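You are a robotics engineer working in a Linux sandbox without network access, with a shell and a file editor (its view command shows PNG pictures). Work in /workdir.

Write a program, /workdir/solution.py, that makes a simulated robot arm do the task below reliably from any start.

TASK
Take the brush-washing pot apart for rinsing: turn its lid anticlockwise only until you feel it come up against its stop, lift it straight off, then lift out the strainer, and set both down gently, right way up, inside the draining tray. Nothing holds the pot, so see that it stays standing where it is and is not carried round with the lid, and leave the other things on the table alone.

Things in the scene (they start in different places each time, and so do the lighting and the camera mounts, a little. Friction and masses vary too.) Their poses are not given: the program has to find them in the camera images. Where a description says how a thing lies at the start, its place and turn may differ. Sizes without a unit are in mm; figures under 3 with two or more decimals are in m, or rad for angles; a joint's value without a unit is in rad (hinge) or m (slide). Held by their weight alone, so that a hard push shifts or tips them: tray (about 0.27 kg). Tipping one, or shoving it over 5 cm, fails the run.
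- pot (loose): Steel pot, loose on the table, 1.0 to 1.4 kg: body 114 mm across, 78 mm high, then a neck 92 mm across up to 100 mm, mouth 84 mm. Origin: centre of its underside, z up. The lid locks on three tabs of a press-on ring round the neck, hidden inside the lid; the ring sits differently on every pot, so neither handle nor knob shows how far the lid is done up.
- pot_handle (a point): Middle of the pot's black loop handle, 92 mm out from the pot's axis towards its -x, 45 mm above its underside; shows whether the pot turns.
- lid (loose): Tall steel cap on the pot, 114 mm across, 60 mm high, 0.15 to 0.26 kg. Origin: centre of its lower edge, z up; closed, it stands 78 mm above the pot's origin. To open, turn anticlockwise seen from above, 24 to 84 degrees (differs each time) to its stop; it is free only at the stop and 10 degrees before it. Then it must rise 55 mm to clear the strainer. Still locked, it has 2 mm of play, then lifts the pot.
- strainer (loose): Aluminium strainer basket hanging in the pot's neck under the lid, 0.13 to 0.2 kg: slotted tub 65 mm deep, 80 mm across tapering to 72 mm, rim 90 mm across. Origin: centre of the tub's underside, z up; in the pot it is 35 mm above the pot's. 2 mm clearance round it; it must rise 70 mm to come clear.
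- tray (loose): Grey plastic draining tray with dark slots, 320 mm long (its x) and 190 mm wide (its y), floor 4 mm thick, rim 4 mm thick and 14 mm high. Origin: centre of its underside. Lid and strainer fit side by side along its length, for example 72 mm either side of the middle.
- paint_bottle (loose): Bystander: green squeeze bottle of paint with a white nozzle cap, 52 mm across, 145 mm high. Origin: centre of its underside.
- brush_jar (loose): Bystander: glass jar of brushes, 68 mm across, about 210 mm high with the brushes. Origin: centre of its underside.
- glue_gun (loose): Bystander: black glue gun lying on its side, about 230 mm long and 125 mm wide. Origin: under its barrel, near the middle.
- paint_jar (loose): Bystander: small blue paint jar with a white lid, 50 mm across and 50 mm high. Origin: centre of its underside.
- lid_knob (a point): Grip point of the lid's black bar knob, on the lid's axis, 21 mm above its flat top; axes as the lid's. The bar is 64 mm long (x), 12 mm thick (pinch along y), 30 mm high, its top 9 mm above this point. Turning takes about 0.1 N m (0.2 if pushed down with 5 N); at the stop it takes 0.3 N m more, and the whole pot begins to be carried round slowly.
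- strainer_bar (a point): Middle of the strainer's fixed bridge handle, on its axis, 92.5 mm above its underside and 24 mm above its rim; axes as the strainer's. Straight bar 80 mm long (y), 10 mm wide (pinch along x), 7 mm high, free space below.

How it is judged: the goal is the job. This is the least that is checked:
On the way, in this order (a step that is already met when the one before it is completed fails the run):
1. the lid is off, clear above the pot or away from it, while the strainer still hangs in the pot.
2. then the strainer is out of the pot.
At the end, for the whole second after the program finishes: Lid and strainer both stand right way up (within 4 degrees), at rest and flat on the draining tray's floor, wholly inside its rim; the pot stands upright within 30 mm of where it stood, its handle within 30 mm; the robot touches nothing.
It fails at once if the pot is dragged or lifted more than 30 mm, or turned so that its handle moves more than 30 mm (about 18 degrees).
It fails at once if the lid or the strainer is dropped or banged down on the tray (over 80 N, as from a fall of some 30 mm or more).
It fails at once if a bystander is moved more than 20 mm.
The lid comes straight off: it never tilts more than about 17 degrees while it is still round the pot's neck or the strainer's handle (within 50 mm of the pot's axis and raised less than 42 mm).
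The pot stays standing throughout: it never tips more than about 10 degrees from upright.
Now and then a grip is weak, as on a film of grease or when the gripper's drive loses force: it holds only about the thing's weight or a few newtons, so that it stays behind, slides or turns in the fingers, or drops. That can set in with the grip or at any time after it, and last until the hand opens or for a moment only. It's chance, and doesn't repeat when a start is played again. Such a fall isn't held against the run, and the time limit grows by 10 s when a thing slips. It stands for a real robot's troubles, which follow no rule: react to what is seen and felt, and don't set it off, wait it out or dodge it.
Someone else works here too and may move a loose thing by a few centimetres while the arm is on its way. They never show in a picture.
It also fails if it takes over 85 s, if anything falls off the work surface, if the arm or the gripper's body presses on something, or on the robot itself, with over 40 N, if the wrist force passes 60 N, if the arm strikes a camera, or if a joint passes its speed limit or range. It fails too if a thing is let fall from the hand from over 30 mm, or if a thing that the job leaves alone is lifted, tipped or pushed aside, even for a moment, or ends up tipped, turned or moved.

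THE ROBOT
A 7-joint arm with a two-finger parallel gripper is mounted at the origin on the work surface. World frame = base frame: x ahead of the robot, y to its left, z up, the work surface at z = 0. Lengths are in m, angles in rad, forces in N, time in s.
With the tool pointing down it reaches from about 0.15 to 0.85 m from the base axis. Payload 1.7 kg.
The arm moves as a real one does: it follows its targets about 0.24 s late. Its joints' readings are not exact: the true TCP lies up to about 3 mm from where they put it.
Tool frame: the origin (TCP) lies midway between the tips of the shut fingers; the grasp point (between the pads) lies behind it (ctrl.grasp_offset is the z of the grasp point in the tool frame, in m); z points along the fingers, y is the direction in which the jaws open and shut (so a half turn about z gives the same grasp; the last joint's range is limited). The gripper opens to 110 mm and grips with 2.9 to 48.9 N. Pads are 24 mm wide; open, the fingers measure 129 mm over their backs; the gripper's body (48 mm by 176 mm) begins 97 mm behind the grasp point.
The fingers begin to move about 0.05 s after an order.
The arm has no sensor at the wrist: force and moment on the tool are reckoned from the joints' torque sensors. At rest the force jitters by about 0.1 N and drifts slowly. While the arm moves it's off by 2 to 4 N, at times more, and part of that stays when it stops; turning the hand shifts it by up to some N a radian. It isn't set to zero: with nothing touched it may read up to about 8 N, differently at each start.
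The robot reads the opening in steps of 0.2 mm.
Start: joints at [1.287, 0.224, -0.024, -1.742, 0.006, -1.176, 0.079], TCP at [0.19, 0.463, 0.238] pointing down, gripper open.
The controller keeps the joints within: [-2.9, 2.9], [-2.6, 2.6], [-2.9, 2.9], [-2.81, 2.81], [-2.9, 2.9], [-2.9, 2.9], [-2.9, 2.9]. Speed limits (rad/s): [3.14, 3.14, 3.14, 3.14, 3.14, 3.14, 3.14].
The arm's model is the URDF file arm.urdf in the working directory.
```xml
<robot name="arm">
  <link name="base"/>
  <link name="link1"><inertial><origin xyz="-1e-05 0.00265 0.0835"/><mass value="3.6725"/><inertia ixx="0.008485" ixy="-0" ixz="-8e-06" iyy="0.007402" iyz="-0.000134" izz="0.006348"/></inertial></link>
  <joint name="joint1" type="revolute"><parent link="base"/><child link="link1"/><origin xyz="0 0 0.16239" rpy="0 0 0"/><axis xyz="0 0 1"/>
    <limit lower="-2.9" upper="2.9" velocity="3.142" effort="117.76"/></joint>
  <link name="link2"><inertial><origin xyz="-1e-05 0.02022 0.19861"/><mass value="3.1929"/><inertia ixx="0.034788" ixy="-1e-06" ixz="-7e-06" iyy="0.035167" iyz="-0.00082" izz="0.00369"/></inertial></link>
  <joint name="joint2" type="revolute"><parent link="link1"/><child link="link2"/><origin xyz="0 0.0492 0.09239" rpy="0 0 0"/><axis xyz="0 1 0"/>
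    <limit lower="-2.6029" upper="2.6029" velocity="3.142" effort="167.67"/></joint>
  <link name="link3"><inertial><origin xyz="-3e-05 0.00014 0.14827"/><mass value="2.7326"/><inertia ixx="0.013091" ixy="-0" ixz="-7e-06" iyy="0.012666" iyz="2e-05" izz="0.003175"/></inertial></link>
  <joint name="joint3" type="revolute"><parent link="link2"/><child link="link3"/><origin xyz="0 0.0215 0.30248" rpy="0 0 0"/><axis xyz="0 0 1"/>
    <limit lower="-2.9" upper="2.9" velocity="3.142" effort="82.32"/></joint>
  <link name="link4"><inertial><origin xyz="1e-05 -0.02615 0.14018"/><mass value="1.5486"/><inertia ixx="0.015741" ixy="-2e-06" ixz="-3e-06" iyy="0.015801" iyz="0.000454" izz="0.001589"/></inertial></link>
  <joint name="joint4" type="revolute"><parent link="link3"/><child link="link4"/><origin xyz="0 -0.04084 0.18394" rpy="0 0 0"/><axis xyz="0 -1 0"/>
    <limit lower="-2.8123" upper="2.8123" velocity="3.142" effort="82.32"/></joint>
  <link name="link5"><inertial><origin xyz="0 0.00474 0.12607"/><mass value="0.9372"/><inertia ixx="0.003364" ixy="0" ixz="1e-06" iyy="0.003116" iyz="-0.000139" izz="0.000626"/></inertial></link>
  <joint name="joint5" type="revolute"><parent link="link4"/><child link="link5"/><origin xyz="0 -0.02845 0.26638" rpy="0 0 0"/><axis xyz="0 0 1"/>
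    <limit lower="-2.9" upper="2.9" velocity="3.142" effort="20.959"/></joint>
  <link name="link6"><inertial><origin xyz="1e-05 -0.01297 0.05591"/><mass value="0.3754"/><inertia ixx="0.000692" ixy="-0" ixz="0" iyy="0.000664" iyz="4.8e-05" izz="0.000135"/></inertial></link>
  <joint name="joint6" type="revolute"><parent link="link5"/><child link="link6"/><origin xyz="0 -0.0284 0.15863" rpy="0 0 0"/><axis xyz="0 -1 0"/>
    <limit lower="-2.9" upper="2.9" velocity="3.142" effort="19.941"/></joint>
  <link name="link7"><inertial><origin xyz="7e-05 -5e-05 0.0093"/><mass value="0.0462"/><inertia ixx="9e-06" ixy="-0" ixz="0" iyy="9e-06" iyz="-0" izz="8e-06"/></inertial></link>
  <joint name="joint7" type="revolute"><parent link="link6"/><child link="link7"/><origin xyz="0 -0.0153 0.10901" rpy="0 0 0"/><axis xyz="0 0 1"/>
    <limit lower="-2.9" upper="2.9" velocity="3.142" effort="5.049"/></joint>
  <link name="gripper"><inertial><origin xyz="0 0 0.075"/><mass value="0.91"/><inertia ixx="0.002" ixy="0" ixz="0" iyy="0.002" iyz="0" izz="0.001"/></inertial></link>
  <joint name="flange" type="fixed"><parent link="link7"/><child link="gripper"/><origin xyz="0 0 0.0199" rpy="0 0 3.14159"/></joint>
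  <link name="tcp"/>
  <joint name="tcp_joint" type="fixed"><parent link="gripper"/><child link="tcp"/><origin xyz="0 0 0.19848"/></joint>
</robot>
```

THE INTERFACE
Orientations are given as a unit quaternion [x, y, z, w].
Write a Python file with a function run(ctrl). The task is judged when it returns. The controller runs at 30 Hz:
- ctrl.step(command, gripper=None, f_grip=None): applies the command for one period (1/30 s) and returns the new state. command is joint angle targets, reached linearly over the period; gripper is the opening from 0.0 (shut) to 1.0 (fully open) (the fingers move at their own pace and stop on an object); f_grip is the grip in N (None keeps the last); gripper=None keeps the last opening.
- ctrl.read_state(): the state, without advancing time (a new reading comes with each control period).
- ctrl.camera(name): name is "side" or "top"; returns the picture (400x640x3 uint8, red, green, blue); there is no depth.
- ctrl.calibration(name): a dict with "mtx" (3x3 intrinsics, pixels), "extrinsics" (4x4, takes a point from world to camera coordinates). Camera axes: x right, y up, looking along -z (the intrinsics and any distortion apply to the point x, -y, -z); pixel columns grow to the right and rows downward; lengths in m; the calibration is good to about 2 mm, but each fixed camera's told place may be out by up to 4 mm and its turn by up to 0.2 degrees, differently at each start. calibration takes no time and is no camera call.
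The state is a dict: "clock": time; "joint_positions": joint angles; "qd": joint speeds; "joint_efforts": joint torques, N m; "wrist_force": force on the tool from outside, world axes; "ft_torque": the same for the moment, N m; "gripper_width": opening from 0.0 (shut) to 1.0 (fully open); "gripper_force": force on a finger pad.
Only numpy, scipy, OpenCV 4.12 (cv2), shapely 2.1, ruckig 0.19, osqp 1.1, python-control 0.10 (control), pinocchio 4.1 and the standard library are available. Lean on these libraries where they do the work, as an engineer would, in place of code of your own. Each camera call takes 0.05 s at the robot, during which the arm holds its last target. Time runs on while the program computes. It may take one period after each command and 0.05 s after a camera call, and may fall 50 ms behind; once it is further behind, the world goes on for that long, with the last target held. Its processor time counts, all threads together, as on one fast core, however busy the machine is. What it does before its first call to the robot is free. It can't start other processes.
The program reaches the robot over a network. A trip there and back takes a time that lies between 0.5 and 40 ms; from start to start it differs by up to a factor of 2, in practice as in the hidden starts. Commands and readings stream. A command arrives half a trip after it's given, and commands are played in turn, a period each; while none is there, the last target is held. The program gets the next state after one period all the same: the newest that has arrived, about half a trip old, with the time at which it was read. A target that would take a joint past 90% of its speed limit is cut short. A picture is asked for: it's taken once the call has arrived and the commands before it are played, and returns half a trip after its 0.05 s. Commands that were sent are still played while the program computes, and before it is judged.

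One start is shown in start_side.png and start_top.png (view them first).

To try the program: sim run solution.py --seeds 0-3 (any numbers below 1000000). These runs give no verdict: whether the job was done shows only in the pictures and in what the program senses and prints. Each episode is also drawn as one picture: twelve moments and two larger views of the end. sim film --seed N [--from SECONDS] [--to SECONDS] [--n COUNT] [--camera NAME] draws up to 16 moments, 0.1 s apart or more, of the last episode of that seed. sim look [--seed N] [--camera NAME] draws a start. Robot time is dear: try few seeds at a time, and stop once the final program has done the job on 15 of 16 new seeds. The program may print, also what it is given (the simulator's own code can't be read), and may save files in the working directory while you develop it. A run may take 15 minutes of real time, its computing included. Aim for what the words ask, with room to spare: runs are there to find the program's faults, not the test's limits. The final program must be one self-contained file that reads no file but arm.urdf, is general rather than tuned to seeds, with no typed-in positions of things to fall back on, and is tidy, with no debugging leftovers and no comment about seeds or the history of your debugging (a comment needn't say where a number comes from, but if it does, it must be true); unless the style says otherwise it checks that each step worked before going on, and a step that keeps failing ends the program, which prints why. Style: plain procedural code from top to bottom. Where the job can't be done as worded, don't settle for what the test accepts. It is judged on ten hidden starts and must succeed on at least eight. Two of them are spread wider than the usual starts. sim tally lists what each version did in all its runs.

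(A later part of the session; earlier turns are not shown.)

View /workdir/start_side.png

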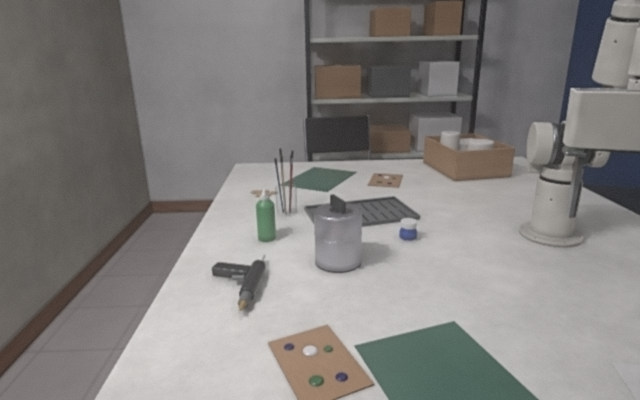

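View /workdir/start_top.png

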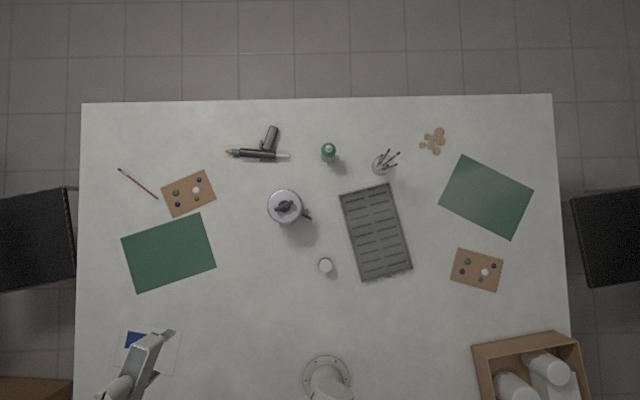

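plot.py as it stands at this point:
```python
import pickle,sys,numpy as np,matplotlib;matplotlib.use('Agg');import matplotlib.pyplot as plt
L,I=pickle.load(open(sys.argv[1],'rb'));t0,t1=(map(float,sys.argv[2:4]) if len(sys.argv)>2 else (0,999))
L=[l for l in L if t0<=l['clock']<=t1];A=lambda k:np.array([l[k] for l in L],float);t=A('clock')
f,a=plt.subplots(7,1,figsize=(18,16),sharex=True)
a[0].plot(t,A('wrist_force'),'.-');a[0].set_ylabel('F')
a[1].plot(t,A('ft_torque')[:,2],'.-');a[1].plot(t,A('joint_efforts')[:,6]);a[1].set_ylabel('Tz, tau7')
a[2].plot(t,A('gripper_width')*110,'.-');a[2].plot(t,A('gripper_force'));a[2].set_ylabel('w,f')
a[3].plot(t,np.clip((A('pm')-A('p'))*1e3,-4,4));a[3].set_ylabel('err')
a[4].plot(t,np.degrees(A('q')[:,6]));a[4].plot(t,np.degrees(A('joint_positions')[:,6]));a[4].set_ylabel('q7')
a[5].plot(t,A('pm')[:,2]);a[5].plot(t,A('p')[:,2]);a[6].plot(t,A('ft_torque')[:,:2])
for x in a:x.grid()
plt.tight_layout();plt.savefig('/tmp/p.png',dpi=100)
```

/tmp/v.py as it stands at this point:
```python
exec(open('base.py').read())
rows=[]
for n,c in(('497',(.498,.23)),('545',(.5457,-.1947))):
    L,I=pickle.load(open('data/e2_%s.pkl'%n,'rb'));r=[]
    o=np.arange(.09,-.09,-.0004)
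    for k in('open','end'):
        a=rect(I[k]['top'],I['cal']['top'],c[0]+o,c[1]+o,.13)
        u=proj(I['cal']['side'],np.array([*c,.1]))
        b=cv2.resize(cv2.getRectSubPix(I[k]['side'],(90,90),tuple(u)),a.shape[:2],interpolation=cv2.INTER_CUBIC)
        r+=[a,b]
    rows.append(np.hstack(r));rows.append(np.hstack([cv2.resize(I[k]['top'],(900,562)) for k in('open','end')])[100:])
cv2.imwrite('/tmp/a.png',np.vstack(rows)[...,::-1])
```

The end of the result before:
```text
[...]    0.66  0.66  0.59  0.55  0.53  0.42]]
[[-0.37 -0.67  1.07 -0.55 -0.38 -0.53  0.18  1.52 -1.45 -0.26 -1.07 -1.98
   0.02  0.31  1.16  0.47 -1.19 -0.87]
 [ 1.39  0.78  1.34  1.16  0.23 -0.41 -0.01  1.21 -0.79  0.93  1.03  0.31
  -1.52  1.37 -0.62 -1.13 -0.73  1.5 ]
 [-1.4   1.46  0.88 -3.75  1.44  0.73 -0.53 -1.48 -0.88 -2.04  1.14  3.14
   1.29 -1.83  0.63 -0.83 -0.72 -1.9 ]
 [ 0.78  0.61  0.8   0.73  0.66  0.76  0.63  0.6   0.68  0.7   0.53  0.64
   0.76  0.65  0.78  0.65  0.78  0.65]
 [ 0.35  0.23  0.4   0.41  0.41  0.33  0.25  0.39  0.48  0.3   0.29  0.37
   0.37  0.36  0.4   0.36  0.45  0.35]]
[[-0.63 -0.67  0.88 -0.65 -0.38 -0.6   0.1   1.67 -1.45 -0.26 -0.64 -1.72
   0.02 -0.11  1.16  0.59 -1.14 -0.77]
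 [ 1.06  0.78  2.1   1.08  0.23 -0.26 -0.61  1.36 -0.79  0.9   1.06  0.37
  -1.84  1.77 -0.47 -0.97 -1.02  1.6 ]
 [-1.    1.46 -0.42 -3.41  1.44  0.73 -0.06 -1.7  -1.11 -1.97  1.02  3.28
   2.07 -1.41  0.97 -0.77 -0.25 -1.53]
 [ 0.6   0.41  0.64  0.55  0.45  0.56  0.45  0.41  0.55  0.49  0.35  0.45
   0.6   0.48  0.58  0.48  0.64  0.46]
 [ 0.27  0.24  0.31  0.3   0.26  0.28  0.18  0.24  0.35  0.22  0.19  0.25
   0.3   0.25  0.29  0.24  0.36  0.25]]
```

```bash
cd /workdir; cat > head.txt <<'E'
"""Take the brush-washing pot apart and stand its lid and strainer in the draining tray.

Each round looks at the table, fetches the first part that is not yet in the tray and sets it
down there. A part that slips or is moved is therefore simply found again in the next round.
Steps return None when they worked and otherwise a few words on what went wrong.
A hand pose is (x, y, z, yaw) of the TCP, the fingers pointing down.
"""
from collections import deque
from types import SimpleNamespace

import cv2
import numpy as np
import pinocchio as pin
import ruckig

DT = 1 / 30
ROUNDS = 8

MODEL = pin.buildModelFromUrdf("arm.urdf")
DATA = MODEL.createData()
TCP = MODEL.getFrameId("tcp")
MOVING_JOINTS = [0, 1, 3, 4, 5, 6]
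JOINT_SPEED = 2.3
SHOULDER_Z, WRIST_TO_TCP, WRIST_REACH = 0.255, 0.327, 0.89
FULL_OPENING = 0.110
TOUCH_GRIP, FIRM_GRIP = 2.9, 35.0

WORKSPACE = (0.15, -0.55), (0.85, 0.55)
SAFE_Z = 0.23                # above the tallest bystander
LOOKOUT_RADIUS = 0.27        # drawn in this far, the arm is out of the top camera's way

TRAY_HALF = np.array([0.160, 0.095])
TRAY_RIM = TRAY_FLOOR = 0.004
TRAY_SLOT = 0.072
KNOB_LENGTH = 0.064

TURN_RATE = np.radians(15)
TURN_LIMIT = np.radians(95)
BACK_OFF = np.radians(5.5)   # from the last target to the middle of the lid's free range


E
cat > things.txt <<'E'


# seat: height of the underside in the pot; tips and top: heights of the fingertips when gripping
# and of the bar's top, above the underside; rise: lift that frees it from the pot.
LID = SimpleNamespace(
    name="lid", radius=0.057, seat=0.078, tips=0.071, top=0.090, bar=0.012, rise=0.055,
    rough=[ring(0.012, 0.042, 0.060), ring(0.015, 0.026, 0.060)],
    fine=[ring(0.016, 0.023, 0.062), ring(0.012, 0.044, 0.060),
          flanks([-0.029, -0.026, -0.023, 0.023, 0.026, 0.029], 0.003, 0.010, 0.080),
          flanks([-0.003, 0, 0.003], 0.029, 0.036, 0.080)[..., [1, 0, 2]],
          flanks([-0.006, 0, 0.006], 0.015, 0.023, 0.062)],
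    rough_yaws=[0.0], pitch=0.004, contrast=0.3, enough=0.5)
STRAINER = SimpleNamespace(
    name="strainer", radius=0.045, seat=0.035, tips=0.080, top=0.096, bar=0.010, rise=0.070,
    rough=[ring(0.034, 0.043, 0.068), ring(0.050, 0.043, 0.068)],
    fine=[ring(0.034, 0.043, 0.068), flanks(np.linspace(-0.03, 0.03, 11), 0.009, 0.001, 0.096)],
    rough_yaws=[0.0], pitch=0.003, contrast=0.2, enough=0.25)
TRAY = SimpleNamespace(
    rough=outline(0.015, 0.015, 6), fine=outline(0.004, 0.005, 18),
    rough_yaws=np.arange(0, np.pi, 0.12), pitch=0.016, contrast=0.25, enough=0.3)


def picture(arm, camera):
    return np.mean([arm.ctrl.camera(camera) for _ in range(2)], axis=0, dtype=np.float32)


def near(place, distance):
    return place[:2] - distance, place[:2] + distance


def find_tray(arm, top, region):
    pose, score = match(greyness(top), arm.top_cal, TRAY, 0.0, *region)
    return pose if score > TRAY.enough else None


def find_part(arm, top, part, pot, tray):
    """Look for an upright part in the pot, then round the tray, then anywhere on the table."""
    places = [(part.seat, WORKSPACE)]
    if pot is not None:
        places = [(part.seat, near(pot, 0.06)), (TRAY_FLOOR, near(tray, 0.15)), (0.0, WORKSPACE)]
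    image = brightness(top)
    for z, region in places:
        pose, score = match(image, arm.top_cal, part, z, *region)
        if score > part.enough:
            return SimpleNamespace(xy=pose[:2], yaw=pose[2], z=z, in_pot=z == part.seat)
    return None


def has_moved(arm, before, part, seen):
    """Compare what stands under the part's bar with an earlier picture of the side camera."""
    box = grid([-0.06, 0.06], [-0.06, 0.06], [0, seen.z + 0.6 * part.tips]) + [*seen.xy, 0]
    pixels = project(arm.side_cal, box)
    pixels = pixels[:, :2] / pixels[:, 2:]
    centre, size, slack = tuple(pixels.mean(0)), np.ptp(pixels, axis=0).astype(int), 20

    def edges(image, size):
        patch = cv2.getRectSubPix(brightness(image), tuple(size.tolist()), centre)
        return cv2.GaussianBlur(patch, (0, 0), 1) - cv2.GaussianBlur(patch, (0, 0), 2)

    now = edges(picture(arm, "side"), size + 2 * slack)
    fit = cv2.matchTemplate(now, edges(before, size), cv2.TM_CCOEFF_NORMED)
    return fit[slack, slack] < max(fit.max() - 0.02, 0.5)


def in_tray_frame(tray, xy):
    return (xy - tray[:2]) @ hand_rotation(tray[2])[:2, :2]


def is_placed(part, seen, tray):
    """Well inside the rim, and far enough towards one end to leave the other end free."""
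    offset = np.abs(in_tray_frame(tray, seen.xy))
    inside = np.all(offset + part.radius < TRAY_HALF - TRAY_RIM - 0.004)
    return not seen.in_pot and inside and offset[0] > 0.04


def free_slot(tray, taken):
    """The place in the tray away from the other part, or else the one nearer to the robot."""
    along = TRAY_SLOT * hand_rotation(tray[2])[:2, 0]
    slots = tray[:2] + along, tray[:2] - along
    if taken is None:
        return min(slots, key=np.linalg.norm)
    return max(slots, key=lambda slot: np.linalg.norm(slot - taken))


# ---------------------------------------------------------------- moving and feeling

def hand_rotation(yaw):
    c, s = np.cos(yaw), np.sin(yaw)
    return np.array([[c, s, 0], [s, -c, 0], [0, 0, -1]])


def tcp_frame(q):
    pin.framesForwardKinematics(MODEL, DATA, q)
    return DATA.oMf[TCP].copy()


def solve_joints(q, pose):
    q = q.copy()
    for _ in range(20):
        frame = tcp_frame(q)
        error = np.r_[pose[:3] - frame.translation, pin.log3(hand_rotation(pose[3]) @ frame.rotation.T)]
        if np.abs(error).max() < 1e-6:
            return q
        jacobian = pin.computeFrameJacobian(MODEL, DATA, q, TCP, pin.LOCAL_WORLD_ALIGNED)
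        q[MOVING_JOINTS] += np.linalg.solve(jacobian[:, MOVING_JOINTS], error)
    raise RuntimeError(f"the hand cannot reach {pose.round(3)}")


def connect(ctrl):
    state = ctrl.read_state()
    q = np.array(state["joint_positions"])
    frame = tcp_frame(q)
    pose = np.r_[frame.translation, np.arctan2(frame.rotation[1, 0], frame.rotation[0, 0])]
    return SimpleNamespace(ctrl=ctrl, state=state, q=q, pose=pose, loads=deque(maxlen=16),
                           top_cal=ctrl.calibration("top"), side_cal=ctrl.calibration("side"),
                           camera_error=np.zeros(2), unlocked=False)


def tick(arm, pose=None, opening=None, grip=None):
    if pose is not None:
        arm.pose = np.array(pose, float)
        arm.q = solve_joints(arm.q, arm.pose)
    arm.state = arm.ctrl.step(arm.q, None if opening is None else opening / FULL_OPENING, grip)
    arm.loads.append(np.r_[arm.state["wrist_force"], arm.state["ft_torque"][2]])


def wait(arm, seconds, opening=None, grip=None):
    for _ in range(round(seconds / DT)):
        tick(arm, opening=opening, grip=grip)


def width(arm):
    return arm.state["gripper_width"] * FULL_OPENING


def load(arm, samples=1):
    """Force (x, y, z) and twist about the vertical, averaged over the newest readings."""
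    return np.mean(list(arm.loads)[-samples:], axis=0)


def load_jump(arm, samples=1):
    """The load against what it was a moment ago, which takes out the sensors' offset and drift."""
    return load(arm, samples) - np.median(list(arm.loads)[:-4], axis=0)


def move(arm, goal, speed=0.4, until=None):
    """Move the hand in a straight line. Returns False if until() ended the move early."""
    request = ruckig.InputParameter(4)
    request.current_position, request.target_position = arm.pose.tolist(), list(goal)
    request.max_velocity = [speed] * 3 + [2.0]
    request.max_acceleration = [1.0] * 3 + [6.0]
    request.max_jerk = [6.0] * 3 + [40.0]
    request.synchronization = ruckig.Synchronization.Phase
    path = ruckig.Trajectory(4)
    ruckig.Ruckig(4).calculate(request, path)
    t = 0.0
    while t < path.duration:
        ahead = solve_joints(arm.q, np.array(path.at_time(min(t + DT, path.duration))[0]))
        t += DT / max(1.0, np.abs(ahead - arm.q).max() / (JOINT_SPEED * DT))
        tick(arm, path.at_time(min(t, path.duration))[0])
        if until and until():
            return False
    return True


def move_to_height(arm, z, speed=0.4, until=None):
    return move(arm, np.r_[arm.pose[:2], z, arm.pose[3]], speed, until)


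def reachable_height(xy, z):
    headroom = np.sqrt(max(WRIST_REACH ** 2 - xy @ xy, 0.0))
    return min(z, SHOULDER_Z + headroom - WRIST_TO_TCP)


def travel(arm, xy, z, yaw):
    """Rise to height z, then cross over to xy."""
    if arm.pose[2] < z:
        move_to_height(arm, reachable_height(arm.pose[:2], z))
    move(arm, np.r_[xy, reachable_height(xy, z), yaw])


def half_turn_nearest(yaw, wanted):
    return wanted + (yaw - wanted + np.pi / 2) % np.pi - np.pi / 2


def bearing(xy):
    return np.arctan2(xy[1], xy[0])


def easy_yaw(arm, xy, yaw):
    """Of the two equal grasps, the one that needs least turning within the last joint's range."""
    return half_turn_nearest(yaw, np.clip(arm.pose[3], bearing(xy) - 1, bearing(xy) + 1))


def feel_down(arm, z, speed):
    """Lower the hand to height z. On a touch before that, take the pressure off and return True."""
    if move_to_height(arm, z, speed, until=lambda: load_jump(arm)[2] > 6):
        return False
    touched = tcp_frame(np.array(arm.state["joint_positions"])).translation[2]
    tick(arm, np.r_[arm.pose[:2], touched + 0.0005, arm.pose[3]])
    return True


def centre_by_touch(arm, size):
    """Close lightly until a finger touches, and shift the hand so that both would touch at once."""
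    axis = hand_rotation(arm.pose[3])[:, 1]
    for _ in range(4):
        wait(arm, 0.45, grip=TOUCH_GRIP)
        opening, push, pad = width(arm), 0.0, 0.0
        while pad < 2 and not (pad > 0.2 and abs(push) > 0.5):
            opening -= 0.0008
            if opening < size - 0.008:
                return "the fingers did not meet its bar"
            tick(arm, opening=opening)
            push, pad = load_jump(arm)[:3] @ axis, arm.state["gripper_force"]
        offset = max(width(arm) - size, 0.0) / 2
        tick(arm, opening=max(width(arm), size + 0.006) + 0.002)
        move(arm, arm.pose + np.r_[np.sign(push) * offset * axis, 0], 0.05)
        if offset < 0.002:
            return None
    return "the hand would not centre on its bar"


def holds(arm, part):
    return abs(width(arm) - part.bar) < 0.002


def holds_firmly(arm, part):
    return holds(arm, part) and arm.state["gripper_force"] > FIRM_GRIP / 2


# ---------------------------------------------------------------- the steps of the job

def reach_for(arm, part, seen, side_before):
    """Bring the open fingers to either side of the part's bar, centred on it."""
    xy = seen.xy + arm.camera_error
    must_turn = part is LID and seen.in_pot
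    if must_turn:
        # The knob's ends are felt first, so that the hand will turn about the lid's own axis.
        grip_yaw = half_turn_nearest(seen.yaw, bearing(xy) - 0.7)
        yaw, size = half_turn_nearest(grip_yaw + np.pi / 2, bearing(xy)), KNOB_LENGTH
    else:
        yaw, size = easy_yaw(arm, xy, seen.yaw), part.bar
    tick(arm, opening=size + 0.028, grip=FIRM_GRIP)
    travel(arm, xy, SAFE_Z, yaw)
    move_to_height(arm, seen.z + part.top + 0.015, 0.25)
    wait(arm, 0.2)
    if has_moved(arm, side_before, part, seen):
        return "it was moved while the arm was on its way"
    if feel_down(arm, seen.z + part.tips, 0.022):
        move_to_height(arm, arm.pose[2] + 0.006)
    if problem := centre_by_touch(arm, size):
        return problem
    if must_turn:
        wait(arm, 0.15, opening=size + 0.028)
        move(arm, np.r_[arm.pose[:3], grip_yaw])
        wait(arm, 0.2)
        wait(arm, 0.1, opening=part.bar + 0.028)
        if problem := centre_by_touch(arm, part.bar):
            return problem
        if not arm.unlocked and np.linalg.norm(arm.pose[:2] - seen.xy) < 0.014:
            arm.camera_error = arm.pose[:2] - seen.xy
    return None


def grip(arm, part):
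    for _ in range(3):
        wait(arm, 0.25, opening=part.bar + 0.008)
        wait(arm, 0.25, opening=0.0, grip=5.0)
        wait(arm, 0.2, grip=FIRM_GRIP)
        if holds_firmly(arm, part):
            return None
    return "the fingers did not get a firm grip"


def turn_to_stop(arm):
    """Turn the lid anticlockwise until the twist jumps, then ease back a little from the stop."""
    seated, start = arm.pose[2], arm.pose[3]
    # Held up within its play, the lid turns with hardly any friction and the stop stands out.
    move_to_height(arm, seated + 0.001)
    wait(arm, 0.4)
    at_rest = load(arm, 4)[3]
    while arm.pose[3] - start < TURN_LIMIT and arm.pose[3] - bearing(arm.pose) < 2.8:
        tick(arm, arm.pose + [0, 0, 0, TURN_RATE * DT])
        at_stop = load_jump(arm, 2)[3] < -0.17 or load(arm, 4)[3] - at_rest < -0.45
        if at_stop or not holds_firmly(arm, LID):
            for _ in range(3):
                tick(arm, arm.pose - [0, 0, 0, BACK_OFF / 3])
            wait(arm, 0.45)
            return None
    return "no stop was felt"


def lift_clear(arm, part):
    """Lift straight up. If the pot's weight comes along, go back down and return False."""
    start, before = arm.pose[2], load(arm, 4)[2]

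    def heavy():
        return load(arm, 2)[2] - before < -8.5

    move_to_height(arm, start + 0.006, 0.015, until=heavy)
    wait(arm, 0.3)
    clear = start + part.rise + part.top - part.tips
    if not heavy() and move_to_height(arm, clear, 0.08, until=heavy):
        return True
    move_to_height(arm, start, 0.015)
    wait(arm, 0.3)
    return False


def pick_up(arm, part, seen):
    must_turn = part is LID and seen.in_pot and not arm.unlocked
    seated = arm.pose[2]
    for _ in range(4):
        if not holds_firmly(arm, part) and (problem := grip(arm, part)):
            return problem
        if must_turn and (problem := turn_to_stop(arm)):
            return problem
        if holds_firmly(arm, part) and lift_clear(arm, part):
            arm.unlocked = True
            return None if holds(arm, part) else "it stayed behind when lifted"
        must_turn = part is LID and seen.in_pot
        move_to_height(arm, seated, 0.015)
    return "it does not come free"


def set_down(arm, part, tray, taken):
    """Carry the part over to its slot, with the hand's long side across the tray, and release it."""
    for _ in range(3):
        slot = free_slot(tray, taken) + arm.camera_error
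        travel(arm, slot, SAFE_Z + part.tips, easy_yaw(arm, slot, tray[2]))
        wait(arm, 0.1)
        if not holds(arm, part):
            return "it slipped out on the way"
        again = find_tray(arm, picture(arm, "top"), near(tray, 0.07))
        if again is None or np.linalg.norm(free_slot(again, taken) - free_slot(tray, taken)) < 0.008:
            break
        tray = again
    floor = TRAY_FLOOR + part.tips
    move_to_height(arm, floor + 0.028, 0.3)
    wait(arm, 0.2)
    if not feel_down(arm, floor + 0.003, 0.018):
        feel_down(arm, floor - 0.008, 0.008)
    wait(arm, 0.2)
    return None if holds(arm, part) else "it slipped out over the tray"


def let_go_and_withdraw(arm):
    wait(arm, 0.3, opening=max(width(arm), 0.036))
    move_to_height(arm, max(arm.pose[2], reachable_height(arm.pose[:2], SAFE_Z)))
    lookout = np.array([LOOKOUT_RADIUS, 0.0])
    travel(arm, lookout, SAFE_Z, easy_yaw(arm, lookout, 0.0))
    wait(arm, 0.15)


def take_apart(arm):
    pot = None
    for _ in range(ROUNDS):
        top, side = picture(arm, "top"), picture(arm, "side")
        tray = find_tray(arm, top, WORKSPACE)
        if tray is None:
            return "the tray is not to be seen"

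        taken = None
        for part in (LID, STRAINER):
            seen = find_part(arm, top, part, pot, tray)
            if seen is None:
                return f"the {part.name} is not to be seen standing upright"
            if seen.in_pot:
                pot = seen.xy
            if not is_placed(part, seen, tray):
                break
            taken = seen.xy
        else:
            return None

        problem = (reach_for(arm, part, seen, side) or pick_up(arm, part, seen)
                   or set_down(arm, part, tray, taken))
        print(f"{arm.state['clock']:.1f} s, {part.name}: {problem or 'set down in the tray'}")
        let_go_and_withdraw(arm)
    return f"the {part.name} is still not in the tray after {ROUNDS} rounds"


def run(ctrl):
    try:
        problem = take_apart(connect(ctrl))
    except RuntimeError as error:
        problem = error
    print(f"Giving up: {problem}." if problem else "Done: lid and strainer stand in the tray.")
E
cat head.txt vis.py things.txt > solution.py; rm head.txt things.txt
cat > dev.py <<'E'
import pickle
exec(open('solution.py').read())
_run,_tick,_match,_pic,_hm=run,tick,match,picture,has_moved
L=[];I=[];ARM=[]
def tick(arm,*a,**k):
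    _tick(arm,*a,**k);s=arm.state;ARM[:]=[arm]
    L.append(dict(s,p=arm.pose[:3].copy(),yaw=arm.pose[3],q=arm.q.copy(),pm=tcp_frame(s['joint_positions']).translation.copy()))
def picture(arm,c):
    im=_pic(arm,c);I.append((arm.state['clock'],c,im.round().astype(np.uint8),getattr(arm,c+'_cal')));return im
def match(image,cal,thing,z,lo,hi):
    r=_match(image,cal,thing,z,lo,hi);print('   %.1f'%I[-1][0],getattr(thing,'name','tray'),z,r[0].round(3),'%.2f'%r[1]);return r
def run(ctrl):
    try:_run(ctrl)
    finally:
        n='data/r_%d.pkl'%int(abs(ctrl.calibration('top')['extrinsics'][0][3])*1e7)
        pickle.dump((L,I),open(n,'wb'));print(n,ARM and ARM[0].camera_error.round(4))
E
python -c "
exec(open('solution.py').read())
q=np.array([1.287, 0.224, -0.024, -1.742, 0.006, -1.176, 0.079])
p=np.array([.19,.463,.238,1.18])
for g in ([.27,0,.23,0],[.27,0,.23,1.6],[.75,.33,.22,0],[.3,-.3,.07,0]):
  for u in np.linspace(0,1,50): q=solve_joints(q,p+(g-p)*u)
  p=np.array(g);print(q.round(2))
"
sim run dev.py --seeds 5-6
```

```text
[ 0.19 -0.25 -0.02 -2.23 -0.01 -1.17  0.17]
[ 0.19 -0.25 -0.02 -2.23 -0.01 -1.17 -1.43]
[ 0.47  0.95 -0.02 -0.61  0.02 -1.59  0.46]
[-0.67  0.31 -0.02 -2.12  0.01 -0.71 -0.7 ]
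seed 5: stopped at 85.00 s: out of time (85.0 s, 0.06 s of it while the program computed)
  peaks (forces smoothed over 0.04 s; joint_speed as a share of its limit): {'wrist_N': 14.88, 'joint_speed': 0.62}
  printed:
       0.0 tray 0.0 [0.535 0.285 2.916] 0.64
       0.0 lid 0.078 [ 0.484 -0.13   1.991] 0.88
       29.7 tray 0.0 [0.508 0.291 2.909] 0.57
       30.4 tray 0.0 [0.534 0.285 2.948] 0.47
       31.1 tray 0.0 [0.534 0.285 2.941] 0.50
    35.0 s, lid: set down in the tray
       37.8 tray 0.0 [0.535 0.285 2.91 ] 0.64
       37.8 lid 0.078 [ 0.525 -0.079  1.756] 0.50
    43.8 s, lid: the fingers did not meet its bar
       46.3 tray 0.0 [0.534 0.285 2.906] 0.64
       46.3 lid 0.078 [ 0.525 -0.079  1.756] 0.50
    52.3 s, lid: the fingers did not meet its bar
       54.8 tray 0.0 [0.535 0.286 2.92 ] 0.65
       54.8 lid 0.078 [ 0.526 -0.079  1.752] 0.50
    60.8 s, lid: the fingers did not meet its bar
       63.2 tray 0.0 [0.535 0.285 2.907] 0.64
       63.2 lid 0.078 [ 0.526 -0.079  1.753] 0.51
    69.3 s, lid: the fingers did not meet its bar
       71.7 tray 0.0 [0.535 0.285 2.907] 0.64
       71.7 lid 0.078 [ 0.526 -0.079  1.753] 0.51
    77.8 s, lid: the fingers did not meet its bar
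       80.2 tray 0.0 [0.535 0.285 2.91 ] 0.65
       80.2 lid 0.078 [ 0.526 -0.079  1.754] 0.50
seed 6: ran (45.53 s, 0.13 s of it while the program computed)
  peaks (forces smoothed over 0.04 s; joint_speed as a share of its limit): {'wrist_N': 10.06, 'joint_speed': 0.62}
  printed:
       0.0 tray 0.0 [ 0.489 -0.119 -0.08 ] 0.85
       0.0 lid 0.078 [0.626 0.08  2.636] 0.80
       19.1 tray 0.0 [ 0.485 -0.12  -0.062] 0.65
    22.9 s, lid: set down in the tray
       25.3 tray 0.0 [ 0.486 -0.118  3.055] 0.94
       25.3 lid 0.078 [0.608 0.103 0.788] 0.27
       25.3 lid 0.004 [ 0.415 -0.114 -0.054] 0.83
       25.3 strainer 0.035 [0.623 0.08  1.045] 0.55
       37.3 tray 0.0 [ 0.487 -0.116  3.076] 0.57
    41.2 s, strainer: set down in the tray
       43.9 tray 0.0 [ 0.486 -0.118 -0.083] 0.94
       43.9 lid 0.078 [0.604 0.102 0.82 ] 0.29
       43.9 lid 0.004 [ 0.416 -0.114 -0.054] 0.83
       43.9 strainer 0.035 [0.625 0.079 1.323] 0.05
       43.9 strainer 0.004 [ 0.559 -0.126  3.084] 0.64
    Done: lid and strainer stand in the tray.
    data/r_239153.pkl [0.0026 0.0018]
seed 5 drawn, picture: /workdir/pics/film_23_5.png
seed 6 drawn, picture: /workdir/pics/film_23_6.png
2 run
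```

View /workdir/pics/film_23_5.png

```bash
cd /workdir; sim film --seed 5 --from 12 --to 31 --n 16 --camera top; python plot.py data/r_239153.pkl; cat > pics.py <<'E'
import pickle,sys,cv2,numpy as np
L,I=pickle.load(open(sys.argv[1],'rb'))
ims=[cv2.putText(cv2.resize(i[2][80:360,150:500],None,fx=1.8,fy=1.8,interpolation=cv2.INTER_CUBIC),'%.1f'%i[0],(5,20),0,.7,(255,255,0),2) for i in I if i[1]==(sys.argv[2] if len(sys.argv)>2 else 'top')]
while len(ims)%3:ims.append(0*ims[0])
cv2.imwrite('/tmp/a.png',np.vstack([np.hstack(ims[i:i+3]) for i in range(0,len(ims),3)])[...,::-1])
E
python pics.py data/r_239153.pkl
```

View /tmp/a.png

View /tmp/p.png

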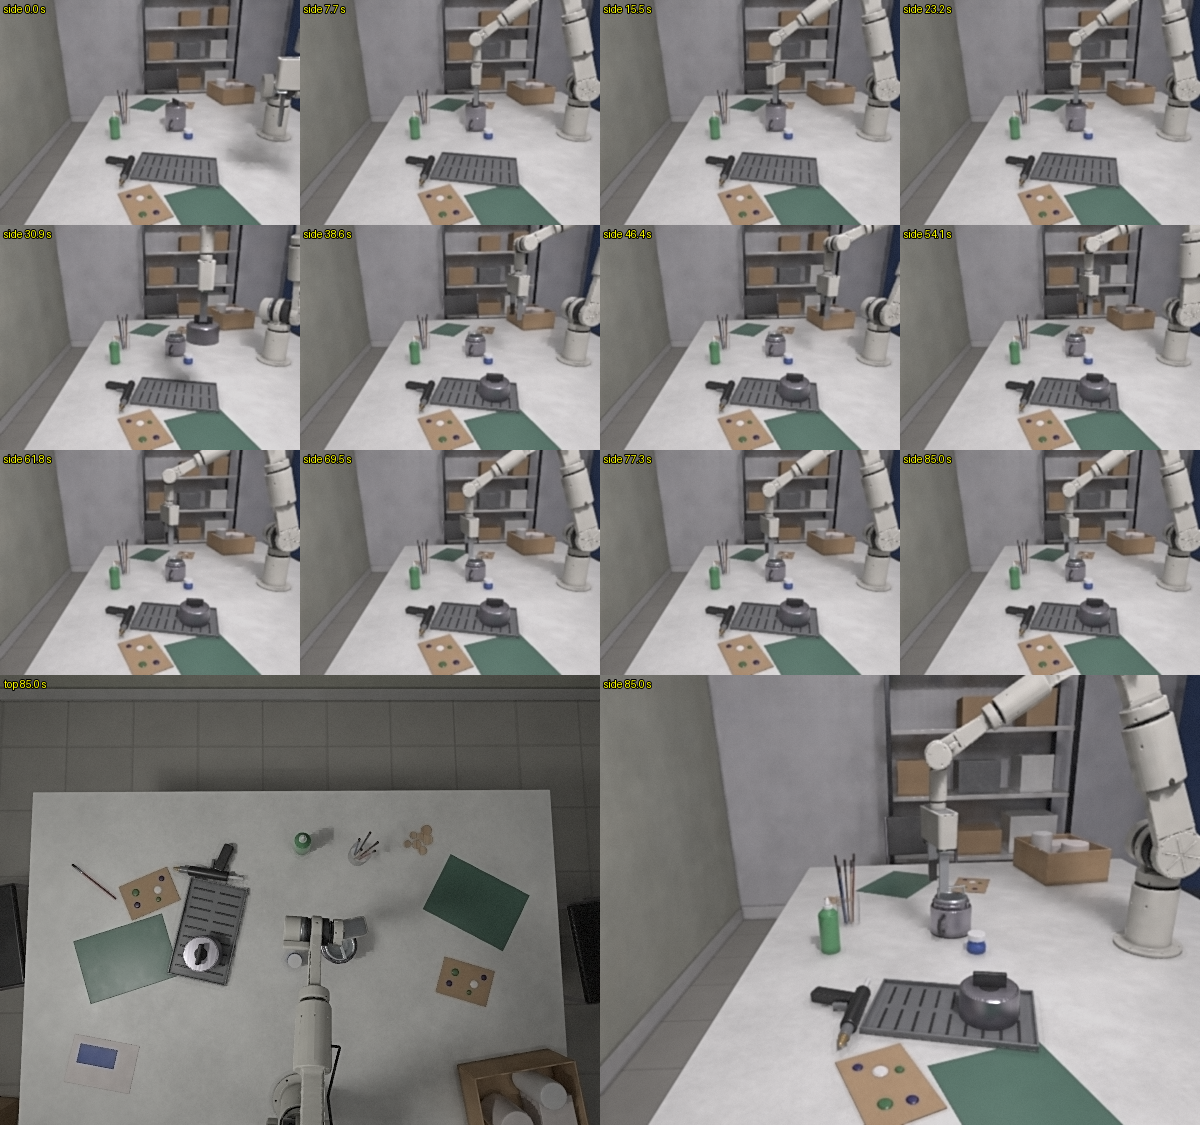

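```text
picture: /workdir/pics/part_0_5.png
```

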